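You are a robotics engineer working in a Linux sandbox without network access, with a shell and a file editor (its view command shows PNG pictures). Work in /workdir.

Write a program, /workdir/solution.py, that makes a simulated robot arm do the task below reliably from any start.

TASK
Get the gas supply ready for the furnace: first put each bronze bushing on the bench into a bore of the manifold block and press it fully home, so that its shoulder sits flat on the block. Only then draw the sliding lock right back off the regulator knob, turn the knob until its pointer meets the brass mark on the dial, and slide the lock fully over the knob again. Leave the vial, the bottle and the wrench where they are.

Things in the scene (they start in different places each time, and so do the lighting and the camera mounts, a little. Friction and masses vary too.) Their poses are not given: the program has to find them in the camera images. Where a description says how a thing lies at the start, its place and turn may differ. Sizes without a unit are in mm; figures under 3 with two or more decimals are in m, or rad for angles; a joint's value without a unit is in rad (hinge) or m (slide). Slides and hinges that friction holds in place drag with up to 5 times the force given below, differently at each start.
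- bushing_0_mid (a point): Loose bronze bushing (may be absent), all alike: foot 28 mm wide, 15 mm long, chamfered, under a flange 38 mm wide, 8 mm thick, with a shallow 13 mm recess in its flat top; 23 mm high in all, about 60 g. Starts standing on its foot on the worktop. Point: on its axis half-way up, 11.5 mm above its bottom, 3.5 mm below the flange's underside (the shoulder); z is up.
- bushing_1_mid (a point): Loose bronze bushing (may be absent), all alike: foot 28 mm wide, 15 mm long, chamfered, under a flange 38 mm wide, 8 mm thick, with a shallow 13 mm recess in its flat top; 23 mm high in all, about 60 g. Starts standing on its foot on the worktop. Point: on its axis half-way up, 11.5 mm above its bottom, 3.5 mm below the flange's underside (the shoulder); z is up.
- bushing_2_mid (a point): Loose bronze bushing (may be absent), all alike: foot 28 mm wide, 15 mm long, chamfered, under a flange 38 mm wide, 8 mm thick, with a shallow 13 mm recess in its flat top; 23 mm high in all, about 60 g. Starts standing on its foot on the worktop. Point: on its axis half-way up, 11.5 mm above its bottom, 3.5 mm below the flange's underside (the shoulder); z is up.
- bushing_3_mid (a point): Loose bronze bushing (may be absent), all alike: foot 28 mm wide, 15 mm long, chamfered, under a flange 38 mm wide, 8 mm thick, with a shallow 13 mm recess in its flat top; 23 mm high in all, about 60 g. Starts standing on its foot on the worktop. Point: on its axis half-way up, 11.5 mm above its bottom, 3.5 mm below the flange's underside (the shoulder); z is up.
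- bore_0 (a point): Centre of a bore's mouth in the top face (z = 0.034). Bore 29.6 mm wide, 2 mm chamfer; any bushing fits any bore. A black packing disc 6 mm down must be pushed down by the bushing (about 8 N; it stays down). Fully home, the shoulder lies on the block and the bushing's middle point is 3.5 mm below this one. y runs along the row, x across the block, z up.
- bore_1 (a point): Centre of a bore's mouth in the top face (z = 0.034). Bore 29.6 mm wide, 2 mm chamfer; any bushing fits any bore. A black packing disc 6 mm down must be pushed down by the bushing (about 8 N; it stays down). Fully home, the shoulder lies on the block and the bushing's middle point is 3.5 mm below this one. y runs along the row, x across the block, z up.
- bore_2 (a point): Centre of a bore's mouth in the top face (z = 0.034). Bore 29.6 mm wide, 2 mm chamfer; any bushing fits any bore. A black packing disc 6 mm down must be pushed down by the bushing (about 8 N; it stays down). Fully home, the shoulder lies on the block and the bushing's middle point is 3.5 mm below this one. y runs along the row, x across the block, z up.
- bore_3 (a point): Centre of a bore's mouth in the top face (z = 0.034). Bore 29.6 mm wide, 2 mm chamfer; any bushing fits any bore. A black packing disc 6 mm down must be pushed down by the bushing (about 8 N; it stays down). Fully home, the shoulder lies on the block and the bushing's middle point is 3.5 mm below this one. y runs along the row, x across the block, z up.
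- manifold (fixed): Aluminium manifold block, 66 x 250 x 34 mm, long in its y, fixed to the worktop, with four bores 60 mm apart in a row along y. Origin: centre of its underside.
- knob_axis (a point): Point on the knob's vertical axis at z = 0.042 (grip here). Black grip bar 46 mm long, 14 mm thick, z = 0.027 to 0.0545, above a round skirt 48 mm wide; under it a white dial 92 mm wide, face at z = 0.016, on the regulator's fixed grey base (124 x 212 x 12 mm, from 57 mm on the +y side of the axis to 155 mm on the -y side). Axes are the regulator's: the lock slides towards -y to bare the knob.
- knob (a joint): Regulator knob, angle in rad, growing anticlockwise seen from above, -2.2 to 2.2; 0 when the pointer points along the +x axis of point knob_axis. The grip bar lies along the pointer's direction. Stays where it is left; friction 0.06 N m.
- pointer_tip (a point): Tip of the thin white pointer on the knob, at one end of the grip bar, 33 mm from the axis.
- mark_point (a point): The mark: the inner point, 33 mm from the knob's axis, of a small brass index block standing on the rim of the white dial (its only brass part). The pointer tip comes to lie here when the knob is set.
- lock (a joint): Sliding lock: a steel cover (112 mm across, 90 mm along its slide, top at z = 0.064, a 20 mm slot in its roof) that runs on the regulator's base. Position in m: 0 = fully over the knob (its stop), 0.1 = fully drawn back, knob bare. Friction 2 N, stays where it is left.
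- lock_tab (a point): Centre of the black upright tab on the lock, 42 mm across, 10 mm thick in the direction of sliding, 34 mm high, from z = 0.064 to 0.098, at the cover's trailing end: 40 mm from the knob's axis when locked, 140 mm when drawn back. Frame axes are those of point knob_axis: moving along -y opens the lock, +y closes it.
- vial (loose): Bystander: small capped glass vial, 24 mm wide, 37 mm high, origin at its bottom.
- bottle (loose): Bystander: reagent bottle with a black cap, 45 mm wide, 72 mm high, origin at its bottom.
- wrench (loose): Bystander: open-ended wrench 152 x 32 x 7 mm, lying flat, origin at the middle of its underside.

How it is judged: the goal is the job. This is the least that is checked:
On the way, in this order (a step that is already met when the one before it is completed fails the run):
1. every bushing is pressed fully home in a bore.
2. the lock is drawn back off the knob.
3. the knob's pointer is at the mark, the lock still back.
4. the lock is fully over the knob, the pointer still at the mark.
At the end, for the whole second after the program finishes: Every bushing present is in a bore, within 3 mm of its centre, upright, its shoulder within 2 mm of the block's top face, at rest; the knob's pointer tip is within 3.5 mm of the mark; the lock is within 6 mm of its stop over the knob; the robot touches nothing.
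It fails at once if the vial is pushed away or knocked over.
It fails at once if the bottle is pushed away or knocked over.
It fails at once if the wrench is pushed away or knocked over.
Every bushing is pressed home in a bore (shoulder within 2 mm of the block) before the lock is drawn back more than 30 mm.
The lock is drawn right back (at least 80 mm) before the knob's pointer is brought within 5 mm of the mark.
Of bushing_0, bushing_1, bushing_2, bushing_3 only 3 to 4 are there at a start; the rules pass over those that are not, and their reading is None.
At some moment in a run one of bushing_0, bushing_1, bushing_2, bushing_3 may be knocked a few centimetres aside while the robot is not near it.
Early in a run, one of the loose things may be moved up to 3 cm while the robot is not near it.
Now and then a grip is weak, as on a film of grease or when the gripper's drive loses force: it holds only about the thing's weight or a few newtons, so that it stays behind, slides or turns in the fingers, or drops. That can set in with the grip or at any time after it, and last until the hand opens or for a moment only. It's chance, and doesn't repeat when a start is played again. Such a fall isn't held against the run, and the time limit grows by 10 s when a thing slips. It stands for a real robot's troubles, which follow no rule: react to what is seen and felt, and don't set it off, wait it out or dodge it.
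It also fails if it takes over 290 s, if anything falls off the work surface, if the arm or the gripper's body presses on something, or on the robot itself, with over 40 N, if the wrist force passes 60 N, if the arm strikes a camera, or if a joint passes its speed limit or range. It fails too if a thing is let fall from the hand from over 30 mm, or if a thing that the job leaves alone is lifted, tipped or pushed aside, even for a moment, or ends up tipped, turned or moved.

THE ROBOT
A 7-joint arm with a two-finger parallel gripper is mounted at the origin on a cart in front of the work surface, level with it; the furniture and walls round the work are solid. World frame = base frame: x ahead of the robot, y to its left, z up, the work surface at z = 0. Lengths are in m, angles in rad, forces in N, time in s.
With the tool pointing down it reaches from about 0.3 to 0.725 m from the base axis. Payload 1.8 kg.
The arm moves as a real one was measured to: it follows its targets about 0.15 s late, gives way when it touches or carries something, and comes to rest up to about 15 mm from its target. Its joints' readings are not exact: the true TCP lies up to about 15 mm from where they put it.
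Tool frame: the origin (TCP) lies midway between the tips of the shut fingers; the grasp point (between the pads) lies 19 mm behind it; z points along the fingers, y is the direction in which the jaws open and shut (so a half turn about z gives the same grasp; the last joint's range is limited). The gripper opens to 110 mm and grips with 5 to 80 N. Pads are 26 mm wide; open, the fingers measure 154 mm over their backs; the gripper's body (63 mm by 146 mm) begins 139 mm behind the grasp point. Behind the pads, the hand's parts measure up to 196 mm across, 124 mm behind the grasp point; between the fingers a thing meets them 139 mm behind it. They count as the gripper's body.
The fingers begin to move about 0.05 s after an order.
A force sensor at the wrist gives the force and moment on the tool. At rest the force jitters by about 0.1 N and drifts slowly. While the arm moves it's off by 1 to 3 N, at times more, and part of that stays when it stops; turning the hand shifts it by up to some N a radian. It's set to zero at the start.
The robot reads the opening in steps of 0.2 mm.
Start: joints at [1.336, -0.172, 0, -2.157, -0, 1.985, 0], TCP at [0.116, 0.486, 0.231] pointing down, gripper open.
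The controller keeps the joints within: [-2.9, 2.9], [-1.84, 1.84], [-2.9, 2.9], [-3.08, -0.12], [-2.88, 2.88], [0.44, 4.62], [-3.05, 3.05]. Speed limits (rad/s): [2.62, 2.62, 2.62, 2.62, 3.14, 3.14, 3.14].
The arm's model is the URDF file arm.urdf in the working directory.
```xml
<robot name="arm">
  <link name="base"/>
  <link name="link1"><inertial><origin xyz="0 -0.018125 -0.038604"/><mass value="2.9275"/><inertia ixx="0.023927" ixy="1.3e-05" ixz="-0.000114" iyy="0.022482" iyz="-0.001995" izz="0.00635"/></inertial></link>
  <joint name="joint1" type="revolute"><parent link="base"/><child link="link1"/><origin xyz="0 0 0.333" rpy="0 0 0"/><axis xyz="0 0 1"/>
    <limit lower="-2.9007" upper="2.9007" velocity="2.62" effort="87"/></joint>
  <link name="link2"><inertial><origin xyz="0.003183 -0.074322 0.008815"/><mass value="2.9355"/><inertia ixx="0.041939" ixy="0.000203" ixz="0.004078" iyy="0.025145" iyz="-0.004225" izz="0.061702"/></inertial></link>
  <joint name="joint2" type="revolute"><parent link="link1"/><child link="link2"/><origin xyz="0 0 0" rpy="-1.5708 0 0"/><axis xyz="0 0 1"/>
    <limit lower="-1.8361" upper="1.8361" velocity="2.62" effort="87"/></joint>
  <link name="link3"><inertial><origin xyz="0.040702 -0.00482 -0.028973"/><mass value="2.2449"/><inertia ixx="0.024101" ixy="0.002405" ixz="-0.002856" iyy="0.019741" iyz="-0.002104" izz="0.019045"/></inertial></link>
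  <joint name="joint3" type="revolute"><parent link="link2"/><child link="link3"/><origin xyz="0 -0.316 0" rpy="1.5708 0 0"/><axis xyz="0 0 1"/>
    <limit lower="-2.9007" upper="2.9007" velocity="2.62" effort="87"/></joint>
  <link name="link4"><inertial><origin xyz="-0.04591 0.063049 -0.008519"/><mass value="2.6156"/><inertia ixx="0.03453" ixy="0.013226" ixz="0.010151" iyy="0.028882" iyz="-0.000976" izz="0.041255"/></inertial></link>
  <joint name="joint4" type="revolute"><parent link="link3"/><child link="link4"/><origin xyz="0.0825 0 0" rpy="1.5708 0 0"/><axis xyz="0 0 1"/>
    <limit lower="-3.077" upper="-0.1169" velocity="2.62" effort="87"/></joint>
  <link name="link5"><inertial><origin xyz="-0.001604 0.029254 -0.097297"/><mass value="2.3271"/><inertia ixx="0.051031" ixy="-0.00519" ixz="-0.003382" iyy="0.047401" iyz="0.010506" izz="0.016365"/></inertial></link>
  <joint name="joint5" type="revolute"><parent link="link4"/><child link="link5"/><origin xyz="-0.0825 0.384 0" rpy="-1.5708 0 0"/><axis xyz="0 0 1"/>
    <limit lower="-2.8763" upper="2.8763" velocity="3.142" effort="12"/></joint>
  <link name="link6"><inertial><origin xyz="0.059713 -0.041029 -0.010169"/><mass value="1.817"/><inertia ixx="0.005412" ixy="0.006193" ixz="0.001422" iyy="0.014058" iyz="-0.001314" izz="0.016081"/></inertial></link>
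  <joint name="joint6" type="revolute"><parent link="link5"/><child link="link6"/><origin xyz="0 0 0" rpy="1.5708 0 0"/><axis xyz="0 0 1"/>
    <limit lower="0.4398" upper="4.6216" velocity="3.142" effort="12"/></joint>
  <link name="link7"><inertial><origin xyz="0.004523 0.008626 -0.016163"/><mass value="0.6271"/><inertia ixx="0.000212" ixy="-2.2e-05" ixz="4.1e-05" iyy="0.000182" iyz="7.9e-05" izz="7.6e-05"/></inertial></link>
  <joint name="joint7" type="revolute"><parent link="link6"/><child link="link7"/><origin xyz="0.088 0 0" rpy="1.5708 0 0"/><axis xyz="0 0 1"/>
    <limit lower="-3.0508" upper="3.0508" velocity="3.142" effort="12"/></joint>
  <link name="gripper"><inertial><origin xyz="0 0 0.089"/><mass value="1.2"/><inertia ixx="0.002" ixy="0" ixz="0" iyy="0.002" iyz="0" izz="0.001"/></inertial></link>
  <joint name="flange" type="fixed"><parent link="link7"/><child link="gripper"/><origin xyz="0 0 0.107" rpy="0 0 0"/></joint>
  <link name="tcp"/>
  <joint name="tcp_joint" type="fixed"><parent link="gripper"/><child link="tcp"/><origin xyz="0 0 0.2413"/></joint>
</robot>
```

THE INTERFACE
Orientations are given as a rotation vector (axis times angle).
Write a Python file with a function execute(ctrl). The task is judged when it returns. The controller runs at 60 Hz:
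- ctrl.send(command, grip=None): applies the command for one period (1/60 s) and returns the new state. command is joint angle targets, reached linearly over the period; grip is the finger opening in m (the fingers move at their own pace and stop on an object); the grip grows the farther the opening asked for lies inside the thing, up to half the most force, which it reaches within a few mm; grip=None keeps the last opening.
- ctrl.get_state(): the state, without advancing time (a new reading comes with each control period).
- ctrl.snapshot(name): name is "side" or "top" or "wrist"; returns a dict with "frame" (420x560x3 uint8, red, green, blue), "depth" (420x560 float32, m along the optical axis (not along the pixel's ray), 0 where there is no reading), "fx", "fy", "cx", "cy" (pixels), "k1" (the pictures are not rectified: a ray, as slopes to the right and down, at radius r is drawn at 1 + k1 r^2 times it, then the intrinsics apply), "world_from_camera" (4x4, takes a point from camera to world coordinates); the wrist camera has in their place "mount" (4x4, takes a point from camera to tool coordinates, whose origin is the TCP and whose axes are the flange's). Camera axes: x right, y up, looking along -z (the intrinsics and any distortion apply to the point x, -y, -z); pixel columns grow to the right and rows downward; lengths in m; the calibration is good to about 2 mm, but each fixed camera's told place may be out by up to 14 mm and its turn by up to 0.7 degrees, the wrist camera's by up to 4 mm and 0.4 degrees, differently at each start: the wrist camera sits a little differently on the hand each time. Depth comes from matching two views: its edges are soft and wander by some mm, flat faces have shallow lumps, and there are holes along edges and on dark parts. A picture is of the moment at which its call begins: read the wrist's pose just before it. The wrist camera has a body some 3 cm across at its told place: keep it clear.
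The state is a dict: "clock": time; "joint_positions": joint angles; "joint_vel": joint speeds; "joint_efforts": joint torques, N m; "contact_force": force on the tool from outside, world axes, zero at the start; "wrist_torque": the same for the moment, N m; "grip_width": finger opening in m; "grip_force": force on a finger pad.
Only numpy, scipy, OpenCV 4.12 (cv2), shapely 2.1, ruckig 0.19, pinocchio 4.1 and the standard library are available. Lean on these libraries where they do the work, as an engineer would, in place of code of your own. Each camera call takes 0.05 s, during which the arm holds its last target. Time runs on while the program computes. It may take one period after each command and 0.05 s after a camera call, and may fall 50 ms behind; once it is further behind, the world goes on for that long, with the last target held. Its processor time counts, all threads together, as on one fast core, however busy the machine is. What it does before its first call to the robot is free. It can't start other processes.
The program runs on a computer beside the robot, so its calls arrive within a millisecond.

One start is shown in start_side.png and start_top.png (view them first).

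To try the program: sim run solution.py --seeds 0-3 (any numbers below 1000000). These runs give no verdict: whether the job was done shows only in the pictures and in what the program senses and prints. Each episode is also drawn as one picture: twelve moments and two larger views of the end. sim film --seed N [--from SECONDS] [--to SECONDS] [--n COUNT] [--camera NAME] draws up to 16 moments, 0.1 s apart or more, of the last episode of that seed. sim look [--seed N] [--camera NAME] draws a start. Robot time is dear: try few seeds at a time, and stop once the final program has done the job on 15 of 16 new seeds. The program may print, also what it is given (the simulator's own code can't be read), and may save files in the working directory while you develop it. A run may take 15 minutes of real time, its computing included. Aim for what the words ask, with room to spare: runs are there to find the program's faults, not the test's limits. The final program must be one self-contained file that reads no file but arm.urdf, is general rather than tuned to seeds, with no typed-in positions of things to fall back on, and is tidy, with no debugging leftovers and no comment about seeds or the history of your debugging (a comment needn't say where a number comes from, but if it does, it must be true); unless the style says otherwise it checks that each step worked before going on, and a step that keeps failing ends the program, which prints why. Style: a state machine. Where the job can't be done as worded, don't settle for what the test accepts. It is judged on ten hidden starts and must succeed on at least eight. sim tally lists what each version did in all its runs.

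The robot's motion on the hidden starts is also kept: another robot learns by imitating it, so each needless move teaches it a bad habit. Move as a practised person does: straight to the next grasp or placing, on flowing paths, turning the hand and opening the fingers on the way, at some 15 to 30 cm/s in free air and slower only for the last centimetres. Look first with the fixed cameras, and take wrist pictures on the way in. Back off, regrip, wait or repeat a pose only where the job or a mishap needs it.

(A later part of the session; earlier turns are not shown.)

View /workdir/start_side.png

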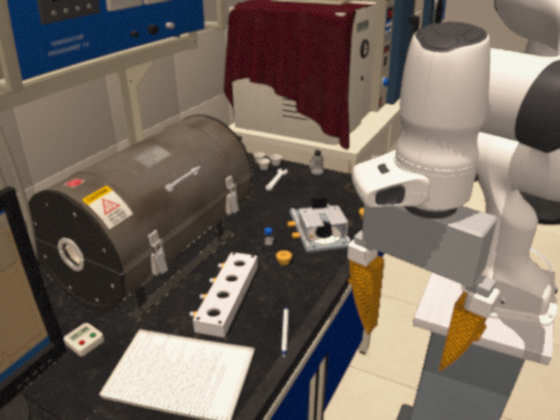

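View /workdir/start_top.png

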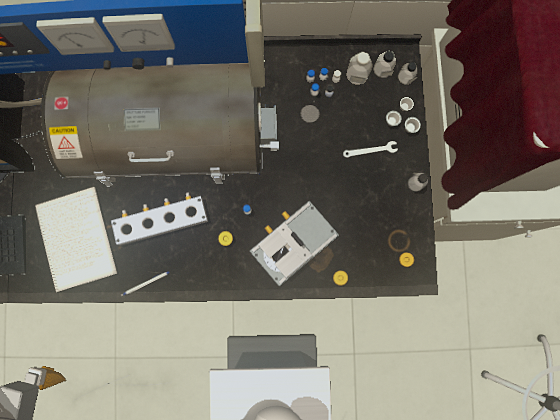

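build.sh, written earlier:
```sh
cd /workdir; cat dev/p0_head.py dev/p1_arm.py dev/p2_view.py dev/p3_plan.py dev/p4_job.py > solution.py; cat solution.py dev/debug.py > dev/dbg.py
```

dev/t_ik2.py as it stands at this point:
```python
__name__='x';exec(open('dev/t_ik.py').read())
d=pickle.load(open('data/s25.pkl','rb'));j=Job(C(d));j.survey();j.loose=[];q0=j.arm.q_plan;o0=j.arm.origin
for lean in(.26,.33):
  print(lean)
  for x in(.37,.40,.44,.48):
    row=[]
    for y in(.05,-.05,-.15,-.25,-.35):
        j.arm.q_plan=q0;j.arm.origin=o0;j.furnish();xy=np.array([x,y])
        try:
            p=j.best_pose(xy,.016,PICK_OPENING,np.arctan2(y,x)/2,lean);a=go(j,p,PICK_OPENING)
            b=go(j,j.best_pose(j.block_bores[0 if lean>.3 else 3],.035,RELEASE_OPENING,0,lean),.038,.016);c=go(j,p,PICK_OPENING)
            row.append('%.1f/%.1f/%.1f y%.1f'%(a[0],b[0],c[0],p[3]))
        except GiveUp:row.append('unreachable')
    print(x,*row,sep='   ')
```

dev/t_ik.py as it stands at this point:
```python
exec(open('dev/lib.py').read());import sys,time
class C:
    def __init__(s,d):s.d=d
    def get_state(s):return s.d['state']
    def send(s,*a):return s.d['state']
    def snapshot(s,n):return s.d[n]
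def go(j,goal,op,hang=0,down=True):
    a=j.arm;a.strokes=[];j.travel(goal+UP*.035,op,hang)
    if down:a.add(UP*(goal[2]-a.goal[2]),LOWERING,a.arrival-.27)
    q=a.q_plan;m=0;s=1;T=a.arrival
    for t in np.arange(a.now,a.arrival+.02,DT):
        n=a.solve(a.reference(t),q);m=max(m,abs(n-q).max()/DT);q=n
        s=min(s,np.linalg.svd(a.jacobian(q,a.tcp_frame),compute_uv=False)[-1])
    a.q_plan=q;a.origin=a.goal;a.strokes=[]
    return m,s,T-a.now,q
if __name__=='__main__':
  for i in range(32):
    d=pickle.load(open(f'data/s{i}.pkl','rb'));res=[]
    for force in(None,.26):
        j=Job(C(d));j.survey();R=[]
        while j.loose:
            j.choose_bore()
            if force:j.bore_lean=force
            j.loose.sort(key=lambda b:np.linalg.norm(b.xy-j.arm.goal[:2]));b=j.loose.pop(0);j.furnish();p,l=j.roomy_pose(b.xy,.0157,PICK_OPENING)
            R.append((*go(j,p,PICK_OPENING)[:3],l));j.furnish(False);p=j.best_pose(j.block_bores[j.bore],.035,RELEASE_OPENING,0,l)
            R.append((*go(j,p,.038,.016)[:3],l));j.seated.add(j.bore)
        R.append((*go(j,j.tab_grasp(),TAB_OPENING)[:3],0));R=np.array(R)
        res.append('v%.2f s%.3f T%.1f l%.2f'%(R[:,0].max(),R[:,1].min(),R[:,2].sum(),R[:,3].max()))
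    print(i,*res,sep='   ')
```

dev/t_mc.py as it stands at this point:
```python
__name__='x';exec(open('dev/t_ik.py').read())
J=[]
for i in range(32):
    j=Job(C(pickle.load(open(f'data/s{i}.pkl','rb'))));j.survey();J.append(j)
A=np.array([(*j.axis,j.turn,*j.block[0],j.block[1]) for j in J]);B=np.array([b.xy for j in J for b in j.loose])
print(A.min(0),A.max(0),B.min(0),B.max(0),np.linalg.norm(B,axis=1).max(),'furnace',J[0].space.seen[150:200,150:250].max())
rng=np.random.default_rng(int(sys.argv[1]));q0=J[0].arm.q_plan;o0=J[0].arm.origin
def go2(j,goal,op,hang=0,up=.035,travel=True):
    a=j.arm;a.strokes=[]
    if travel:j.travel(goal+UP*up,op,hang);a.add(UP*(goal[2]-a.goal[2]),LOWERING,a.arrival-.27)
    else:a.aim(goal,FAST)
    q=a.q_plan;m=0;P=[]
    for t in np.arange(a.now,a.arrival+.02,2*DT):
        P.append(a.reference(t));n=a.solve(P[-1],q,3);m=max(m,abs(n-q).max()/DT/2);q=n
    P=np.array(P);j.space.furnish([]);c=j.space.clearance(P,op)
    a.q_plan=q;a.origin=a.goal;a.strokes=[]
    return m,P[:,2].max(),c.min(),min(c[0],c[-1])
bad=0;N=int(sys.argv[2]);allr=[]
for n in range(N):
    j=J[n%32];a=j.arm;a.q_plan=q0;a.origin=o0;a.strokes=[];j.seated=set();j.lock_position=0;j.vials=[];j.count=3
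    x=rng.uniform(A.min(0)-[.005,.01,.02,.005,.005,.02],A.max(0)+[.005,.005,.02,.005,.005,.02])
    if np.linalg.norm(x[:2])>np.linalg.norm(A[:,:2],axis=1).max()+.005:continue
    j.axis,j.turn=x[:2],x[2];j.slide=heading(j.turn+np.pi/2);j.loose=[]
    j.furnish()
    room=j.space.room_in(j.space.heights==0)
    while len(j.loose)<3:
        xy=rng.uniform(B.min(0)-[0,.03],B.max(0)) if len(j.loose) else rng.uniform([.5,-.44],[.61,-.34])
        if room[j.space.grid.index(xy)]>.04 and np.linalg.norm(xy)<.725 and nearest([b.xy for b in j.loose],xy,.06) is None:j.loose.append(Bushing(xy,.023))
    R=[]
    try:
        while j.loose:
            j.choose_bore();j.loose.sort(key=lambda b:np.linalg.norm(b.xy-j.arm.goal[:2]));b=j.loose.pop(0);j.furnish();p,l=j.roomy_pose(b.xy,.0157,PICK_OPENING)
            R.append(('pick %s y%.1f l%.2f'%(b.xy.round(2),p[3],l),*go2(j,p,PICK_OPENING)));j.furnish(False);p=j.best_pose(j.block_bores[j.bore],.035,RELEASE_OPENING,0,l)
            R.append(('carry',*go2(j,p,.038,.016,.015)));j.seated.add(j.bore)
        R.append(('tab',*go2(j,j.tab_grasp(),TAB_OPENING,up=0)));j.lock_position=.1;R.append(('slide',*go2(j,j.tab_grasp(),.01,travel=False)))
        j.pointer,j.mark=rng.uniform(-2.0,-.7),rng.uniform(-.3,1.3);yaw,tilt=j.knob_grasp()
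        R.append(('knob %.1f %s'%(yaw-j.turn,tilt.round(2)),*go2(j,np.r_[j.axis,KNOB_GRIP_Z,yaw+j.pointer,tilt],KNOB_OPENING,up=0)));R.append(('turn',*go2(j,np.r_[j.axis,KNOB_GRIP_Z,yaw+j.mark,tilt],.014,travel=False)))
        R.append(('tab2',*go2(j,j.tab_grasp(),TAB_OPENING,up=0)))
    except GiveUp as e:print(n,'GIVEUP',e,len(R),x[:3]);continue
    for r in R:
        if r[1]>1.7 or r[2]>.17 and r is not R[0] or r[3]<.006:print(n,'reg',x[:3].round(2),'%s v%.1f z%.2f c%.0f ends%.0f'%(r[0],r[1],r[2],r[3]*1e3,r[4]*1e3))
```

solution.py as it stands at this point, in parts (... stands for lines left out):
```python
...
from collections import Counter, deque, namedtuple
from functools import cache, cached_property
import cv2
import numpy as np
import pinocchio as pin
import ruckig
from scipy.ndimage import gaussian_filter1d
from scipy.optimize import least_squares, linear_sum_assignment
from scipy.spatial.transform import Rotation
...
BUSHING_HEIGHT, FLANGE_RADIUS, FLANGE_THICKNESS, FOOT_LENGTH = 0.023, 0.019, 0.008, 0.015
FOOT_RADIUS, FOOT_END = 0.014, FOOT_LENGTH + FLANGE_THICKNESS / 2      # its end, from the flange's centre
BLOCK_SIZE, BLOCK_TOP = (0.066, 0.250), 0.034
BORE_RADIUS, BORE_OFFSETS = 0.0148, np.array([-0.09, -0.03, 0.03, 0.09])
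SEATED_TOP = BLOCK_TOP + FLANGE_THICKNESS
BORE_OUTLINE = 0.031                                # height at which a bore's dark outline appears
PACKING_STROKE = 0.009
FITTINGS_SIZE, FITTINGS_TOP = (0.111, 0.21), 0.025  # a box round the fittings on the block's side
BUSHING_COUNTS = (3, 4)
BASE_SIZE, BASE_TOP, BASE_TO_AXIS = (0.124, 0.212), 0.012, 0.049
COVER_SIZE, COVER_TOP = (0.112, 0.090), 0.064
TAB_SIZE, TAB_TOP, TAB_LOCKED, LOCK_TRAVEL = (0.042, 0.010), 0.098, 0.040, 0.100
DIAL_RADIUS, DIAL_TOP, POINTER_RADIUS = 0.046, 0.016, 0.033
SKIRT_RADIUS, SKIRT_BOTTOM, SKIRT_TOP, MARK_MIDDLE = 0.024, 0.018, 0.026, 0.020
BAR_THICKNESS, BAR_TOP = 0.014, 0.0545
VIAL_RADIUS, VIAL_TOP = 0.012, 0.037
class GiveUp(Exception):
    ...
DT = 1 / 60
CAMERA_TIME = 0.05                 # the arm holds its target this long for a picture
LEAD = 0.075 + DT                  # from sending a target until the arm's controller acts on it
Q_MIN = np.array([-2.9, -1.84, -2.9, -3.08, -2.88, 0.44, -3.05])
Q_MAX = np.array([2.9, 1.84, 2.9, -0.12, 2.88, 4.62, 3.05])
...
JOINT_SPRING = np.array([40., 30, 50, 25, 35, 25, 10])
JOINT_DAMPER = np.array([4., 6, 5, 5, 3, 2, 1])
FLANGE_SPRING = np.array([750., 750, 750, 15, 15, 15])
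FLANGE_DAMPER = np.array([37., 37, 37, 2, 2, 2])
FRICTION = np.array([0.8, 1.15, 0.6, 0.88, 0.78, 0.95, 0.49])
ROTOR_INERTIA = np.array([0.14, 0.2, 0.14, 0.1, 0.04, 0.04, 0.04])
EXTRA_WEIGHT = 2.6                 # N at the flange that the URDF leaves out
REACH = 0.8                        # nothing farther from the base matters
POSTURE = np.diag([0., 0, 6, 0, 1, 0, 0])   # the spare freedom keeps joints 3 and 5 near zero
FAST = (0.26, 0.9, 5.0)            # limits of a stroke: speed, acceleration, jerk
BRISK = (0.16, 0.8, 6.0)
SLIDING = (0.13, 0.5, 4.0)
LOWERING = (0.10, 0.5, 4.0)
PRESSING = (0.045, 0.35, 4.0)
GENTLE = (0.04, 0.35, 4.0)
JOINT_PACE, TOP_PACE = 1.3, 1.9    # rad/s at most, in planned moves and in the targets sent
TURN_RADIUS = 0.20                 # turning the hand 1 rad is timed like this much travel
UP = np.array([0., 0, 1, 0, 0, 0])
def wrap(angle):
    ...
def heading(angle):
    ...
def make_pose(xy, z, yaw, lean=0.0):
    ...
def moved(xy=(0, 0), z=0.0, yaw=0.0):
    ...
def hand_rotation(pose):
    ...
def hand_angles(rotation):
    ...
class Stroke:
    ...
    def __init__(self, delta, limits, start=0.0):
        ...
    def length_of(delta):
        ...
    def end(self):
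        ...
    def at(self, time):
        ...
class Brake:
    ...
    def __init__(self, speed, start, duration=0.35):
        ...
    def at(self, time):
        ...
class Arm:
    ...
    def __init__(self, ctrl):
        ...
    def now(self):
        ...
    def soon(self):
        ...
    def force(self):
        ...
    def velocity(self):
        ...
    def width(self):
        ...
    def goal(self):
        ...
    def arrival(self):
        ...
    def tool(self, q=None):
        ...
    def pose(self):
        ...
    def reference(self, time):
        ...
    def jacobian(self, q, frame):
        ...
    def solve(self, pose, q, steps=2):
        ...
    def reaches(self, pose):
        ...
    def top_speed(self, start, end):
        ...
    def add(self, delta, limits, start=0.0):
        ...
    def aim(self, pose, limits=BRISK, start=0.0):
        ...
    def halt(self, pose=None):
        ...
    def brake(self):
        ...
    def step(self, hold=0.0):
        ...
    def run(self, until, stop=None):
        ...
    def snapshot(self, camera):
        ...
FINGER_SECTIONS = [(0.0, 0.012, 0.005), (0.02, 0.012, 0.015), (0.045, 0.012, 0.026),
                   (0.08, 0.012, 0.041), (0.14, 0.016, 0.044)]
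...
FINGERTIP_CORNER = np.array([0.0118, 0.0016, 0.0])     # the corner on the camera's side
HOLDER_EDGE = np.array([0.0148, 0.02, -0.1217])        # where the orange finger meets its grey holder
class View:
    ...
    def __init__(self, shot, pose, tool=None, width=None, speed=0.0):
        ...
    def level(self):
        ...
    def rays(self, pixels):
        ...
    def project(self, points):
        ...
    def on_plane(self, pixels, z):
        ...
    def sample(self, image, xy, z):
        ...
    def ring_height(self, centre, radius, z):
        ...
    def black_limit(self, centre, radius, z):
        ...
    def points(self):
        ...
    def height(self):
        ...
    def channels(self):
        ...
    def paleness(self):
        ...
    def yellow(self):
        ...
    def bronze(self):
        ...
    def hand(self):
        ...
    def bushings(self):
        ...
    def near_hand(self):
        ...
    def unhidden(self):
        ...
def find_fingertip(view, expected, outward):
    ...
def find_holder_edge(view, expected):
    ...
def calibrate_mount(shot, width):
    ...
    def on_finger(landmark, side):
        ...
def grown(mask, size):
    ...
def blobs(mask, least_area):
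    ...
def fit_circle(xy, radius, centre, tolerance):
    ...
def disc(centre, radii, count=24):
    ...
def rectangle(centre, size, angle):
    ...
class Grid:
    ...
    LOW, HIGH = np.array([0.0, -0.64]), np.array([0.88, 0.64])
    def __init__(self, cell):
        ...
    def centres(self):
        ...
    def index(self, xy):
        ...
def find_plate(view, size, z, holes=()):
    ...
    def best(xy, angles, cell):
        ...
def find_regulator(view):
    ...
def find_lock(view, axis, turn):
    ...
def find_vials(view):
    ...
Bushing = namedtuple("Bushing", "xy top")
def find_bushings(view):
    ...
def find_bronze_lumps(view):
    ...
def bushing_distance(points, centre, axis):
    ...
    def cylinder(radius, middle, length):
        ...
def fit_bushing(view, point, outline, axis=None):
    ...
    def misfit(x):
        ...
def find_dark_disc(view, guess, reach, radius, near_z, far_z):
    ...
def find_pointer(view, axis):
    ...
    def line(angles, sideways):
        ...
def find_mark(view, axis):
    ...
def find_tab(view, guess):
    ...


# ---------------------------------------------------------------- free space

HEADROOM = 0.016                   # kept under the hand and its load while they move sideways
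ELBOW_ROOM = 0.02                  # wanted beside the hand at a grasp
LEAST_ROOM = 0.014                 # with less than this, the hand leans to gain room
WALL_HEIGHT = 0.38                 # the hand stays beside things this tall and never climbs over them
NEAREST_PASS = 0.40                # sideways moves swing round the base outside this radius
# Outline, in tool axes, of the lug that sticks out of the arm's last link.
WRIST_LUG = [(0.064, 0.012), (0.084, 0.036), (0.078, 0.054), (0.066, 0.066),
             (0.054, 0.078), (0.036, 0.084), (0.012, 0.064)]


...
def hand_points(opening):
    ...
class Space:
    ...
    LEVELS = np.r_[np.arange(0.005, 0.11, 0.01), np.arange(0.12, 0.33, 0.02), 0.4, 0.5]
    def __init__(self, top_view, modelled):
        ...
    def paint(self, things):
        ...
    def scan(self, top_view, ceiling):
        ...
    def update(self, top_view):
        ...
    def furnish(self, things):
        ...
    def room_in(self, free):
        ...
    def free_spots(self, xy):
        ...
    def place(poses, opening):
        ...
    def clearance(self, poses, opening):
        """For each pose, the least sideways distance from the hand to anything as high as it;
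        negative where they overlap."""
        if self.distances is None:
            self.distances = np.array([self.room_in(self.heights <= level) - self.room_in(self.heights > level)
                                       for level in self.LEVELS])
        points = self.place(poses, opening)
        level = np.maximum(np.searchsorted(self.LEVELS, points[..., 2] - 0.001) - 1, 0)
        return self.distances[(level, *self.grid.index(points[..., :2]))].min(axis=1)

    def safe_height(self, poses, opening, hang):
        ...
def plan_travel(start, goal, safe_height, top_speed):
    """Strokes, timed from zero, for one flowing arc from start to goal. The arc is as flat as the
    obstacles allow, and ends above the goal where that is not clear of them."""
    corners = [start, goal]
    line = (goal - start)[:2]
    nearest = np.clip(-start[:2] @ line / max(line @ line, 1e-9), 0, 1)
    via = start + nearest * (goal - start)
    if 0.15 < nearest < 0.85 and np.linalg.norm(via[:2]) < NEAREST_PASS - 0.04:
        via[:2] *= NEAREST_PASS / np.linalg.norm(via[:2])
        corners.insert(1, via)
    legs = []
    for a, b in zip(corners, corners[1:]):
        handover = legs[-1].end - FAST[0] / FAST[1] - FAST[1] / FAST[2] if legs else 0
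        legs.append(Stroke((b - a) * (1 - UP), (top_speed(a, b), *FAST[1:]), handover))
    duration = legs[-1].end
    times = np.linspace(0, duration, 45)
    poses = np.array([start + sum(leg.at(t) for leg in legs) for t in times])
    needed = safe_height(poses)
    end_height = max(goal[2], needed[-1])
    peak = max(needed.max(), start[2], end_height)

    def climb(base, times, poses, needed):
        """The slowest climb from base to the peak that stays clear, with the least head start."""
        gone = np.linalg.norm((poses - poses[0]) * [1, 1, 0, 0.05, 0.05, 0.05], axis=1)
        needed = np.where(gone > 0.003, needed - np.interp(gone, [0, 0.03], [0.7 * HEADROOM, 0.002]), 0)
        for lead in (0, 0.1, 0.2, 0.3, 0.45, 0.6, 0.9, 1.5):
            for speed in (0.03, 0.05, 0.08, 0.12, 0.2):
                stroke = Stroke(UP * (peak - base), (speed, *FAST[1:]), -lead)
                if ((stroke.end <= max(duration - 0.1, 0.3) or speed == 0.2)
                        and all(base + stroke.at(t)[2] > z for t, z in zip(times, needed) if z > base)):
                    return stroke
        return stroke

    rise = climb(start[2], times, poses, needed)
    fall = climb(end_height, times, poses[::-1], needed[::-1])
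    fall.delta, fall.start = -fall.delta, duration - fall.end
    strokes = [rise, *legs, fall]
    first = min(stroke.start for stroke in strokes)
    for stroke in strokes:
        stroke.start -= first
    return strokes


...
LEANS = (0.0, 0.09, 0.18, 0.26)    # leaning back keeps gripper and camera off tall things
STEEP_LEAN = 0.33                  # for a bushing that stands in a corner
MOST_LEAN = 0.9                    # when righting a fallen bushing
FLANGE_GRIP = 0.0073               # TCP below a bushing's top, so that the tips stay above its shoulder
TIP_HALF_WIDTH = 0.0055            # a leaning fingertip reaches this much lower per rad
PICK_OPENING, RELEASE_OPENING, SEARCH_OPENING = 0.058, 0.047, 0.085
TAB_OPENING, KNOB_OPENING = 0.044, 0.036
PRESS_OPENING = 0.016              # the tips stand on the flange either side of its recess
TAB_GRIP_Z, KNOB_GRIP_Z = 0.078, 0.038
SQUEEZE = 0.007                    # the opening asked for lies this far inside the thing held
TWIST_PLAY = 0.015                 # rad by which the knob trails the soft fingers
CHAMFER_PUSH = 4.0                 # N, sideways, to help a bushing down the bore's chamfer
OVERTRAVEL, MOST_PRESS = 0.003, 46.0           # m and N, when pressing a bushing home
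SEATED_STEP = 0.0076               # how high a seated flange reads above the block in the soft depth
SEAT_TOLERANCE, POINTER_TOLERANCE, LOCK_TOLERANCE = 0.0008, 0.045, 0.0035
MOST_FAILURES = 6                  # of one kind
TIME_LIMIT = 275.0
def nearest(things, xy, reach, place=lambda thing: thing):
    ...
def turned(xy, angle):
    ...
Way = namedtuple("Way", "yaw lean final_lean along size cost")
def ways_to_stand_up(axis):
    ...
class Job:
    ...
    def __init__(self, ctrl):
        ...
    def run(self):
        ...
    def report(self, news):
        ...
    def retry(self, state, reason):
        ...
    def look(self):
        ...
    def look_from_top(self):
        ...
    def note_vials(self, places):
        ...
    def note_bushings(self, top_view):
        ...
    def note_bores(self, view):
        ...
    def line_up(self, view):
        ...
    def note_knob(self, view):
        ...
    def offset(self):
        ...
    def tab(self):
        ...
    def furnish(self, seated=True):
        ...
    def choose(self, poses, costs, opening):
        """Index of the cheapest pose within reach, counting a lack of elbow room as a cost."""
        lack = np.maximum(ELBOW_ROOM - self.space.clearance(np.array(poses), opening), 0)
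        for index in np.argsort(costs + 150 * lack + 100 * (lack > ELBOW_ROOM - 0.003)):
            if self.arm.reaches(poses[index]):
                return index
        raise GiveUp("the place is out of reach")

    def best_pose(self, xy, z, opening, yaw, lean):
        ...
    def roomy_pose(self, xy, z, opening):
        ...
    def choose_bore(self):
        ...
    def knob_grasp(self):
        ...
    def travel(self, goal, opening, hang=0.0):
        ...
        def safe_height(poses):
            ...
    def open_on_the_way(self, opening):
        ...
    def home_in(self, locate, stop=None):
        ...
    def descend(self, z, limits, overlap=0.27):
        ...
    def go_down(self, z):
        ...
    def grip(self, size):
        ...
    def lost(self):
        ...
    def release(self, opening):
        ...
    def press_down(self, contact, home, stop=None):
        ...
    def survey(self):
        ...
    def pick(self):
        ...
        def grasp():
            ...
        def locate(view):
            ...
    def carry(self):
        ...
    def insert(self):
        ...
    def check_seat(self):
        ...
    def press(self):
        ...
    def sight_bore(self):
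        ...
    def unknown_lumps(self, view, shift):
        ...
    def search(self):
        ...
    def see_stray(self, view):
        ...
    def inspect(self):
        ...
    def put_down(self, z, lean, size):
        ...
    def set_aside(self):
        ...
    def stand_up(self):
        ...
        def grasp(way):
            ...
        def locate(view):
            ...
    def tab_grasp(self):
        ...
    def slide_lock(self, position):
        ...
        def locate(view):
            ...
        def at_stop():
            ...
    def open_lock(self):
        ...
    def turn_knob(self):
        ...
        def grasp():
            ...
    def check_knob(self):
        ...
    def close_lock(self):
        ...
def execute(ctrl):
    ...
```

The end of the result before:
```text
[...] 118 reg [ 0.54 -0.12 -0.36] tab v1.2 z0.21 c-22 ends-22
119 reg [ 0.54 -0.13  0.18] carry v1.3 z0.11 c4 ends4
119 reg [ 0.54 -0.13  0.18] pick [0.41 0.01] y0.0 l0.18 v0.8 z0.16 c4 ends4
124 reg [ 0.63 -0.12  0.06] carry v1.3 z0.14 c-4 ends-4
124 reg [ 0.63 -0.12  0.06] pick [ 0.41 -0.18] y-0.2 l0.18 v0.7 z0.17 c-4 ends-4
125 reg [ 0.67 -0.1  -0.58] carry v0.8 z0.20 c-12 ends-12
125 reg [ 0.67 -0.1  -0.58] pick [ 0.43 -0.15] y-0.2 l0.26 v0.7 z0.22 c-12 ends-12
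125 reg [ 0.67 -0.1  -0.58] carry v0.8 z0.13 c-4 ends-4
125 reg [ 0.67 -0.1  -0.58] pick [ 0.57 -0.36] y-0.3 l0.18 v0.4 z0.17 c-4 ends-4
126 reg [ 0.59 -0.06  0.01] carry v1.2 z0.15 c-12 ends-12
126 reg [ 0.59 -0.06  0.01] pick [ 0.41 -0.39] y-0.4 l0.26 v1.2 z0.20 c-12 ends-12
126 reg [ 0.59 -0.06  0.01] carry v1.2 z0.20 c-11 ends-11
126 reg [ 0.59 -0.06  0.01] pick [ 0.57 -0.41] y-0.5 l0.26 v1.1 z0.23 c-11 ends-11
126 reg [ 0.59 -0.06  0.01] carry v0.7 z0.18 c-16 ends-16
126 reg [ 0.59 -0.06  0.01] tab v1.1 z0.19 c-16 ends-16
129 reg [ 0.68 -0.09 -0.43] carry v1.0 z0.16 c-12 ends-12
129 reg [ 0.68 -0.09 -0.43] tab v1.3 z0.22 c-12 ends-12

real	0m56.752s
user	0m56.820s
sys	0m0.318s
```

```bash
cd /workdir && cat > dev/t_d.py <<'E'
__name__='x';exec(open('dev/t_ik.py').read())
for i in(1,5,22,30,14):
    j=Job(C(pickle.load(open(f'data/s{i}.pkl','rb'))));j.survey();j.count=3;j.seated={1,2};j.choose_bore();j.furnish(False)
    for z in(SEATED_TOP,.035):
        p=j.best_pose(j.block_bores[j.bore],z,RELEASE_OPENING,0,j.bore_lean);j.space.clearance(p[None],.047)
        pts=j.space.place(p[None],.047)[0];lv=np.maximum(np.searchsorted(Space.LEVELS,pts[:,2]-.001)-1,0);d=j.space.distances[(lv,*j.space.grid.index(pts[:,:2]))];k=d.argmin()
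        print(i,j.bore,j.bore_lean,p.round(2),d[k],hand_points(.047)[k],pts[k],j.space.heights[j.space.grid.index(pts[k,:2])],j.space.safe_height(p[None],.038,.016))
E
python3 dev/t_d.py
```

```text
1 0 0.18 [0.56 0.09 0.04 0.   0.18 0.  ] 0.032 [ 0.094 -0.022 -0.205] [0.6178 0.1115 0.2605] 0.0 [0.066]
1 0 0.18 [ 0.56  0.09  0.04  1.7  -0.02  0.18] -0.016 [-0.012   0.0235  0.    ] [0.5869 0.0808 0.0329] 0.034 [0.1498]
5 0 0.26 [0.59 0.1  0.04 0.   0.26 0.  ] 0.0303628 [ 0.012  -0.0235  0.    ] [0.5985 0.1229 0.0451] 0.034 [0.066]
5 0 0.26 [0.59 0.1  0.04 1.3  0.07 0.25] -0.0168 [-0.012  -0.0235  0.    ] [0.5611 0.0945 0.0319] 0.034 [0.1772]
22 0 0.26 [0.58 0.11 0.04 0.   0.26 0.  ] 0.0351504 [0.012  0.0235 0.    ] [0.5927 0.0843 0.0451] 0.034 [0.066]
22 0 0.26 [0.58 0.11 0.04 1.3  0.07 0.25] -0.0215752 [-0.012  -0.0235  0.    ] [0.5554 0.1029 0.0319] 0.034 [0.1981]
30 0 0.26 [0.57 0.14 0.04 0.   0.26 0.  ] 0.036000002 [0.012  0.0235 0.    ] [0.583  0.1121 0.0451] 0.034 [0.066]
30 0 0.26 [0.57 0.14 0.04 1.5  0.02 0.26] -0.016 [ 0.     0.073 -0.158] [0.6414 0.0899 0.1877] 0.2329328 [0.1812]
14 0 0.26 [0.58 0.15 0.04 0.   0.26 0.  ] 0.0327876 [0.012  0.0235 0.    ] [0.5954 0.1216 0.0451] 0.034 [0.066]
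14 0 0.26 [0.58 0.15 0.04 1.3  0.07 0.25] -0.0215752 [-0.012  -0.0235  0.    ] [0.5581 0.1402 0.0319] 0.034 [0.181]
```

```bash
cd /workdir && python3 - <<'E'
exec(open('dev/ed.py').read())
edit('p3_plan','''        return self.distances[(level, *self.grid.index(points[..., :2]))].min(axis=1)
''','''        return np.maximum(self.distances[(level, *self.grid.index(points[..., :2]))].min(axis=1), -0.008)
''','        negative where they overlap."""','        a little below zero where they overlap."""')
E
sh dev/build.sh; sed -i 's/j.block_bores\[j.bore\],.035/j.block_bores[j.bore],SEATED_TOP/' dev/t_mc.py; python3 dev/t_mc.py 0 160
```

```text
[ 0.5089 -0.2188 -0.6608  0.4525  0.1255 -0.3108] [ 0.6802 -0.0009  0.4492  0.5995  0.305   0.2592] [ 0.3651 -0.4126] [0.6011 0.164 ] 0.713141936817113 furnace 0.5717876
5 reg [ 0.51 -0.06  0.03] pick [ 0.57 -0.31] y-0.2 l0.26 v0.5 z0.17 c12 ends20
20 reg [ 0.65 -0.07  0.28] tab v0.9 z0.24 c13 ends33
22 reg [ 0.63 -0.05 -0.55] tab v0.6 z0.21 c14 ends25
26 reg [ 0.65 -0.08 -0.39] tab v0.5 z0.21 c11 ends42
40 reg [ 0.66 -0.2  -0.09] tab v0.6 z0.22 c16 ends36
41 reg [ 0.66 -0.17 -0.4 ] tab v0.5 z0.20 c12 ends32
42 reg [ 0.68 -0.01 -0.35] tab v0.5 z0.27 c-8 ends-8
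42 reg [ 0.68 -0.01 -0.35] slide v0.5 z0.08 c-8 ends-8
42 reg [ 0.68 -0.01 -0.35] knob 0.0 [0. 0.] v1.3 z0.26 c-8 ends-8
42 reg [ 0.68 -0.01 -0.35] turn v1.3 z0.04 c-8 ends-8
42 reg [ 0.68 -0.01 -0.35] tab2 v1.5 z0.27 c-8 ends-8
46 reg [ 0.65 -0.02 -0.42] tab v0.5 z0.25 c16 ends16
46 reg [ 0.65 -0.02 -0.42] knob 0.0 [0. 0.] v1.3 z0.12 c4 ends4
46 reg [ 0.65 -0.02 -0.42] turn v1.3 z0.04 c-8 ends-8
46 reg [ 0.65 -0.02 -0.42] tab2 v1.4 z0.24 c-8 ends-8
54 reg [ 0.63 -0.04  0.06] tab v0.7 z0.24 c14 ends28
54 reg [ 0.63 -0.04  0.06] turn v1.3 z0.04 c4 ends14
55 reg [ 0.61 -0.03 -0.35] turn v1.3 z0.04 c-8 ends-8
55 reg [ 0.61 -0.03 -0.35] tab2 v1.3 z0.22 c-8 ends-8
61 reg [ 0.66 -0.06 -0.45] tab v0.5 z0.17 c12 ends30
69 reg [ 0.56 -0.08 -0.06] pick [ 0.61 -0.36] y-0.4 l0.26 v0.5 z0.20 c12 ends20
72 reg [ 0.63 -0.23  0.22] slide v0.7 z0.08 c6 ends6
72 reg [ 0.63 -0.23  0.22] knob 0.0 [0. 0.] v1.3 z0.12 c6 ends6
72 reg [ 0.63 -0.23  0.22] tab2 v0.9 z0.12 c6 ends6
78 reg [ 0.66 -0.12 -0.64] tab v0.6 z0.22 c12 ends32
79 reg [ 0.66 -0.   -0.17] tab v0.5 z0.21 c-4 ends-4
79 reg [ 0.66 -0.   -0.17] slide v0.6 z0.08 c4 ends6
79 reg [ 0.66 -0.   -0.17] knob 0.0 [0. 0.] v1.2 z0.28 c-8 ends-8
79 reg [ 0.66 -0.   -0.17] turn v1.3 z0.04 c-8 ends-8
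79 reg [ 0.66 -0.   -0.17] tab2 v1.3 z0.28 c-8 ends-8
100 reg [ 0.67 -0.02 -0.02] tab v0.5 z0.25 c-8 ends-8
100 reg [ 0.67 -0.02 -0.02] slide v0.5 z0.08 c-8 ends-8
100 reg [ 0.67 -0.02 -0.02] knob 0.0 [0. 0.] v1.3 z0.12 c-8 ends-8
100 reg [ 0.67 -0.02 -0.02] turn v1.3 z0.04 c-8 ends-8
100 reg [ 0.67 -0.02 -0.02] tab2 v1.0 z0.26 c-8 ends-8
102 reg [ 0.65 -0.07 -0.68] tab v0.5 z0.20 c12 ends34
106 reg [ 0.67 -0.03 -0.57] tab v0.5 z0.22 c-6 ends-6
106 reg [ 0.67 -0.03 -0.57] slide v0.4 z0.08 c4 ends4
106 reg [ 0.67 -0.03 -0.57] knob 0.0 [0. 0.] v1.3 z0.22 c-8 ends-8
106 reg [ 0.67 -0.03 -0.57] turn v1.3 z0.04 c-8 ends-8
106 reg [ 0.67 -0.03 -0.57] tab2 v1.6 z0.27 c-8 ends-8
108 reg [ 0.61 -0.03 -0.57] turn v1.3 z0.04 c4 ends22
112 reg [ 0.63 -0.    0.08] tab v0.6 z0.21 c6 ends6
112 reg [ 0.63 -0.    0.08] knob 0.0 [0. 0.] v1.3 z0.26 c-8 ends-8
112 reg [ 0.63 -0.    0.08] turn v1.3 z0.04 c-8 ends-8
112 reg [ 0.63 -0.    0.08] tab2 v1.2 z0.23 c-8 ends-8
129 reg [ 0.68 -0.09 -0.43] tab v0.6 z0.22 c9 ends50
132 reg [ 0.63 -0.04 -0.52] tab2 v0.8 z0.16 c4 ends4
134 reg [ 0.66 -0.09 -0.53] tab v0.6 z0.20 c13 ends32
136 reg [ 0.67 -0.11 -0.23] tab v0.5 z0.26 c12 ends36
142 reg [ 0.65 -0.09  0.42] tab v1.1 z0.23 c12 ends32
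143 reg [ 0.67 -0.02  0.03] tab v0.6 z0.21 c-4 ends-4
143 reg [ 0.67 -0.02  0.03] slide v0.5 z0.08 c-4 ends-4
143 reg [ 0.67 -0.02  0.03] knob 0.0 [0. 0.] v1.3 z0.12 c-8 ends-8
143 reg [ 0.67 -0.02  0.03] turn v1.3 z0.04 c-8 ends-8
143 reg [ 0.67 -0.02  0.03] tab2 v1.3 z0.27 c-8 ends-8
159 reg [0.63 0.   0.3 ] knob 0.0 [0. 0.] v1.3 z0.26 c-8 ends-8
159 reg [0.63 0.   0.3 ] turn v1.3 z0.04 c-8 ends-8
159 reg [0.63 0.   0.3 ] tab2 v1.1 z0.24 c-8 ends-8
```

```bash
cd /workdir && python3 - <<'E'
exec(open('dev/ed.py').read())
edit('p3_plan','''        return np.maximum(self.distances[(level, *self.grid.index(points[..., :2]))].min(axis=1), -0.008)
''','''        return self.distances[(level, *self.grid.index(points[..., :2]))].min(axis=1)
''','        a little below zero where they overlap."""','        negative where they overlap."""',
'''WALL_HEIGHT = 0.38 ''','''HIGH_PASS = 0.135                  # rather than go higher than this, the hand goes round
WALL_HEIGHT = 0.38 ''')
edit('p4_job','lack = np.maximum(ELBOW_ROOM - self.space.clearance(np.array(poses), opening), 0)','lack = np.clip(ELBOW_ROOM - self.space.clearance(np.array(poses), opening), 0, ELBOW_ROOM + 0.008)')
between('p3_plan','    corners = [start, goal]','    end_height = max','''    def route(*vias):
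        """The level strokes, with times and poses along them and the height needed at each."""
        corners, legs = [start, *vias, goal], []
        for a, b in zip(corners, corners[1:]):
            handover = max(legs[-1].end - FAST[0] / FAST[1] - FAST[1] / FAST[2], 0) if legs else 0
            legs.append(Stroke((b - a) * (1 - UP), (top_speed(a, b), *FAST[1:]), handover))
        times = np.linspace(0, max(leg.end for leg in legs), 45)
        poses = np.array([start + sum(leg.at(t) for leg in legs) for t in times])
        return legs, times, poses, safe_height(poses)

    line = (goal - start)[:2]
    share = np.clip(-start[:2] @ line / max(line @ line, 1e-9), 0, 1)
    closest = start + share * (goal - start)
    radius = np.linalg.norm(closest[:2])
    if 0.15 < share < 0.85 and radius < NEAREST_PASS - 0.04:
        routes = [route(closest + moved(closest[:2] * (NEAREST_PASS / radius - 1)))]
    else:
        routes = [route()]
        *_, poses, needed = routes[0]
        if needed.max() > max(HIGH_PASS, start[2], needed[0], needed[-1]):
            tightest = poses[needed.argmax()]
            routes += [route(tightest - moved((back, 0))) for back in (0.035, 0.07)]
    legs, times, poses, needed = min(routes, key=lambda option: option[3].max() + 0.05 * option[1][-1])
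    duration = times[-1]
''')
E
sh dev/build.sh; python3 dev/t_mc.py 0 160 | grep -v -- '0\.0[0-4] .*c-\|-0\.  .*c-\|0\.  .*c-'; sed 's/^    x=rng.uniform.*/    x=A[n%32]/; s/r\[3\]<.006/r[3]<.011/' dev/t_mc.py > dev/t_mc2.py; echo real; python3 dev/t_mc2.py 1 128
```

```text
[ 0.5089 -0.2188 -0.6608  0.4525  0.1255 -0.3108] [ 0.6802 -0.0009  0.4492  0.5995  0.305   0.2592] [ 0.3651 -0.4126] [0.6011 0.164 ] 0.713141936817113 furnace 0.5717876
54 reg [ 0.63 -0.04  0.06] turn v1.3 z0.04 c4 ends14
55 reg [ 0.61 -0.03 -0.35] turn v1.3 z0.04 c6 ends8
72 reg [ 0.63 -0.23  0.22] slide v0.7 z0.08 c6 ends6
72 reg [ 0.63 -0.23  0.22] knob 0.0 [0. 0.] v1.3 z0.12 c6 ends6
72 reg [ 0.63 -0.23  0.22] tab2 v0.9 z0.12 c6 ends6
79 reg [ 0.66 -0.   -0.17] slide v0.6 z0.08 c4 ends6
106 reg [ 0.67 -0.03 -0.57] slide v0.4 z0.08 c4 ends4
106 reg [ 0.67 -0.03 -0.57] knob 0.0 [0.   0.25] v1.3 z0.20 c12 ends12
108 reg [ 0.61 -0.03 -0.57] turn v1.3 z0.04 c4 ends22
112 reg [ 0.63 -0.    0.08] tab v0.7 z0.18 c6 ends6
132 reg [ 0.63 -0.04 -0.52] tab2 v0.8 z0.16 c4 ends4
real
[ 0.5089 -0.2188 -0.6608  0.4525  0.1255 -0.3108] [ 0.6802 -0.0009  0.4492  0.5995  0.305   0.2592] [ 0.3651 -0.4126] [0.6011 0.164 ] 0.713141936817113 furnace 0.5717876
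56 reg [ 0.63 -0.11 -0.44] carry v0.6 z0.07 c8 ends13
```

```bash
cd /workdir && awk 'length>120' solution.py; md5sum solution.py; sim run solution.py --seeds 108,111,112,113,114
```

```text
46eec62f8c338ed8998827e7d5f5df32  solution.py
seed 108: ran (39.44 s, 0.21 s of it while the program computed)
  peaks (forces smoothed over 0.04 s; joint_speed as a share of its limit): {'wrist_N': 17.74, 'joint_speed': 0.44}
  printed:
    7.4 s: bushing 1 of 3 is home, shoulder gap 0.0 mm.
    14.9 s: bushing 2 of 3 is home, shoulder gap -0.2 mm.
    22.3 s: bushing 3 of 3 is home, shoulder gap -0.1 mm.
    33.6 s: pointer is 0.4 mm from the mark.
    37.6 s: lock is at its stop, measured at -0.4 mm.
    38.1 s: done.
seed 111: ran (44.83 s, 0.28 s of it while the program computed)
  peaks (forces smoothed over 0.04 s; joint_speed as a share of its limit): {'wrist_N': 17.87, 'joint_speed': 0.45}
  printed:
    7.4 s: bushing 1 of 4 is home, shoulder gap -0.3 mm.
    14.2 s: bushing 2 of 4 is home, shoulder gap -0.3 mm.
    21.3 s: bushing 3 of 4 is home, shoulder gap -0.2 mm.
    29.2 s: bushing 4 of 4 is home, shoulder gap -0.3 mm.
    39.4 s: pointer is 0.0 mm from the mark.
    43.0 s: lock is at its stop, measured at -0.8 mm.
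    43.5 s: done.
seed 112: ran (40.97 s, 0.38 s of it while the program computed)
  peaks (forces smoothed over 0.04 s; joint_speed as a share of its limit): {'wrist_N': 17.34, 'joint_speed': 0.42}
  printed:
    4.4 s: bushing slipped out of the fingers.
    11.2 s: bushing 1 of 3 is home, shoulder gap -0.2 mm.
    18.4 s: bushing 2 of 3 is home, shoulder gap -0.3 mm.
    25.2 s: bushing 3 of 3 is home, shoulder gap -0.3 mm.
    35.1 s: pointer is 1.2 mm from the mark.
    39.1 s: lock is at its stop, measured at -2.4 mm.
    39.7 s: done.
seed 113: ran (46.48 s, 0.28 s of it while the program computed)
  peaks (forces smoothed over 0.04 s; joint_speed as a share of its limit): {'wrist_N': 18.36, 'joint_speed': 0.44}
  printed:
    6.7 s: bushing 1 of 4 is home, shoulder gap -0.2 mm.
    14.1 s: bushing 2 of 4 is home, shoulder gap -0.3 mm.
    22.0 s: bushing 3 of 4 is home, shoulder gap -0.2 mm.
    30.2 s: bushing 4 of 4 is home, shoulder gap -0.2 mm.
    41.0 s: pointer is 0.2 mm from the mark.
    44.7 s: lock is at its stop, measured at -2.0 mm.
    45.2 s: done.
seed 114: ran (43.41 s, 0.26 s of it while the program computed)
  peaks (forces smoothed over 0.04 s; joint_speed as a share of its limit): {'wrist_N': 18.08, 'joint_speed': 0.44}
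  printed:
    7.5 s: bushing 1 of 4 is home, shoulder gap -0.0 mm.
    14.1 s: bushing 2 of 4 is home, shoulder gap -0.0 mm.
    21.2 s: bushing 3 of 4 is home, shoulder gap -0.2 mm.
    28.3 s: bushing 4 of 4 is home, shoulder gap -0.1 mm.
    37.4 s: pointer is 0.1 mm from the mark.
    41.6 s: lock is at its stop, measured at -1.4 mm.
    42.1 s: done.
seed 108 drawn, picture: /workdir/pics/film_89_108.png
seed 111 drawn, picture: /workdir/pics/film_89_111.png
seed 112 drawn, picture: /workdir/pics/film_89_112.png
seed 113 drawn, picture: /workdir/pics/film_89_113.png
seed 114 drawn, picture: /workdir/pics/film_89_114.png
5 run
```

View /workdir/pics/film_89_112.png

```bash
cd /workdir && sim run solution.py --seeds 115-118
```

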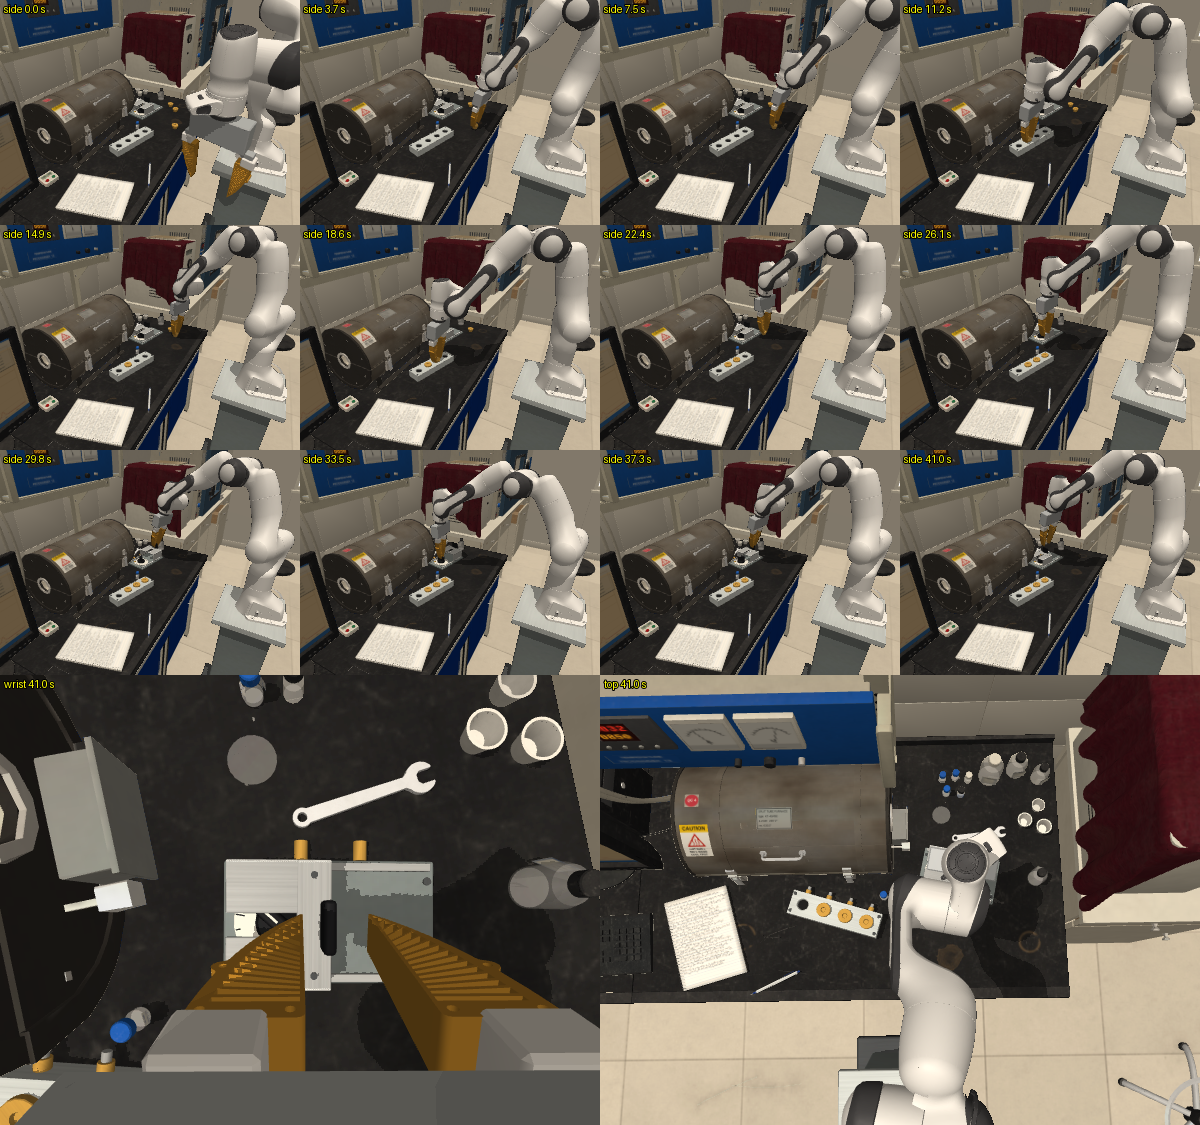

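```text
seed 115: ran (34.06 s, 0.28 s of it while the program computed)
  peaks (forces smoothed over 0.04 s; joint_speed as a share of its limit): {'wrist_N': 17.48, 'joint_speed': 0.45}
  printed:
    6.4 s: bushing 1 of 3 is home, shoulder gap -0.3 mm.
    11.9 s: bushing 2 of 3 is home, shoulder gap -0.3 mm.
    18.5 s: bushing 3 of 3 is home, shoulder gap -0.3 mm.
    28.5 s: pointer is 0.4 mm from the mark.
    32.2 s: lock is at its stop, measured at -0.9 mm.
    32.8 s: done.
seed 116: ran (38.78 s, 0.27 s of it while the program computed)
  peaks (forces smoothed over 0.04 s; joint_speed as a share of its limit): {'wrist_N': 17.61, 'joint_speed': 0.44}
  printed:
    6.8 s: bushing 1 of 3 is home, shoulder gap -0.4 mm.
    15.1 s: bushing 2 of 3 is home, shoulder gap -0.1 mm.
    23.1 s: bushing 3 of 3 is home, shoulder gap -0.0 mm.
    33.0 s: pointer is 0.0 mm from the mark.
    37.0 s: lock is at its stop, measured at -2.1 mm.
    37.5 s: done.
seed 117: ran (41.64 s, 0.28 s of it while the program computed)
  peaks (forces smoothed over 0.04 s; joint_speed as a share of its limit): {'wrist_N': 18.02, 'joint_speed': 0.45}
  printed:
    7.0 s: bushing 1 of 4 is home, shoulder gap -0.1 mm.
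    12.9 s: bushing 2 of 4 is home, shoulder gap -0.2 mm.
    19.9 s: bushing 3 of 4 is home, shoulder gap -0.2 mm.
    26.6 s: bushing 4 of 4 is home, shoulder gap -0.1 mm.
    36.1 s: pointer is 0.0 mm from the mark.
    39.8 s: lock is at its stop, measured at -1.7 mm.
    40.3 s: done.
seed 118: ran (49.1 s, 0.27 s of it while the program computed)
  peaks (forces smoothed over 0.04 s; joint_speed as a share of its limit): {'wrist_N': 17.67, 'joint_speed': 0.44}
  printed:
    7.1 s: bushing is not fully home.
    9.4 s: bushing 1 of 4 is home, shoulder gap -0.3 mm.
    16.8 s: bushing 2 of 4 is home, shoulder gap -0.2 mm.
    25.2 s: bushing 3 of 4 is home, shoulder gap -0.2 mm.
    33.1 s: bushing 4 of 4 is home, shoulder gap -0.2 mm.
    43.3 s: pointer is 1.0 mm from the mark.
    47.3 s: lock is at its stop, measured at -0.7 mm.
    47.8 s: done.
seed 115 drawn, picture: /workdir/pics/film_93_115.png
seed 116 drawn, picture: /workdir/pics/film_93_116.png
seed 117 drawn, picture: /workdir/pics/film_93_117.png
seed 118 drawn, picture: /workdir/pics/film_93_118.png
4 run
```

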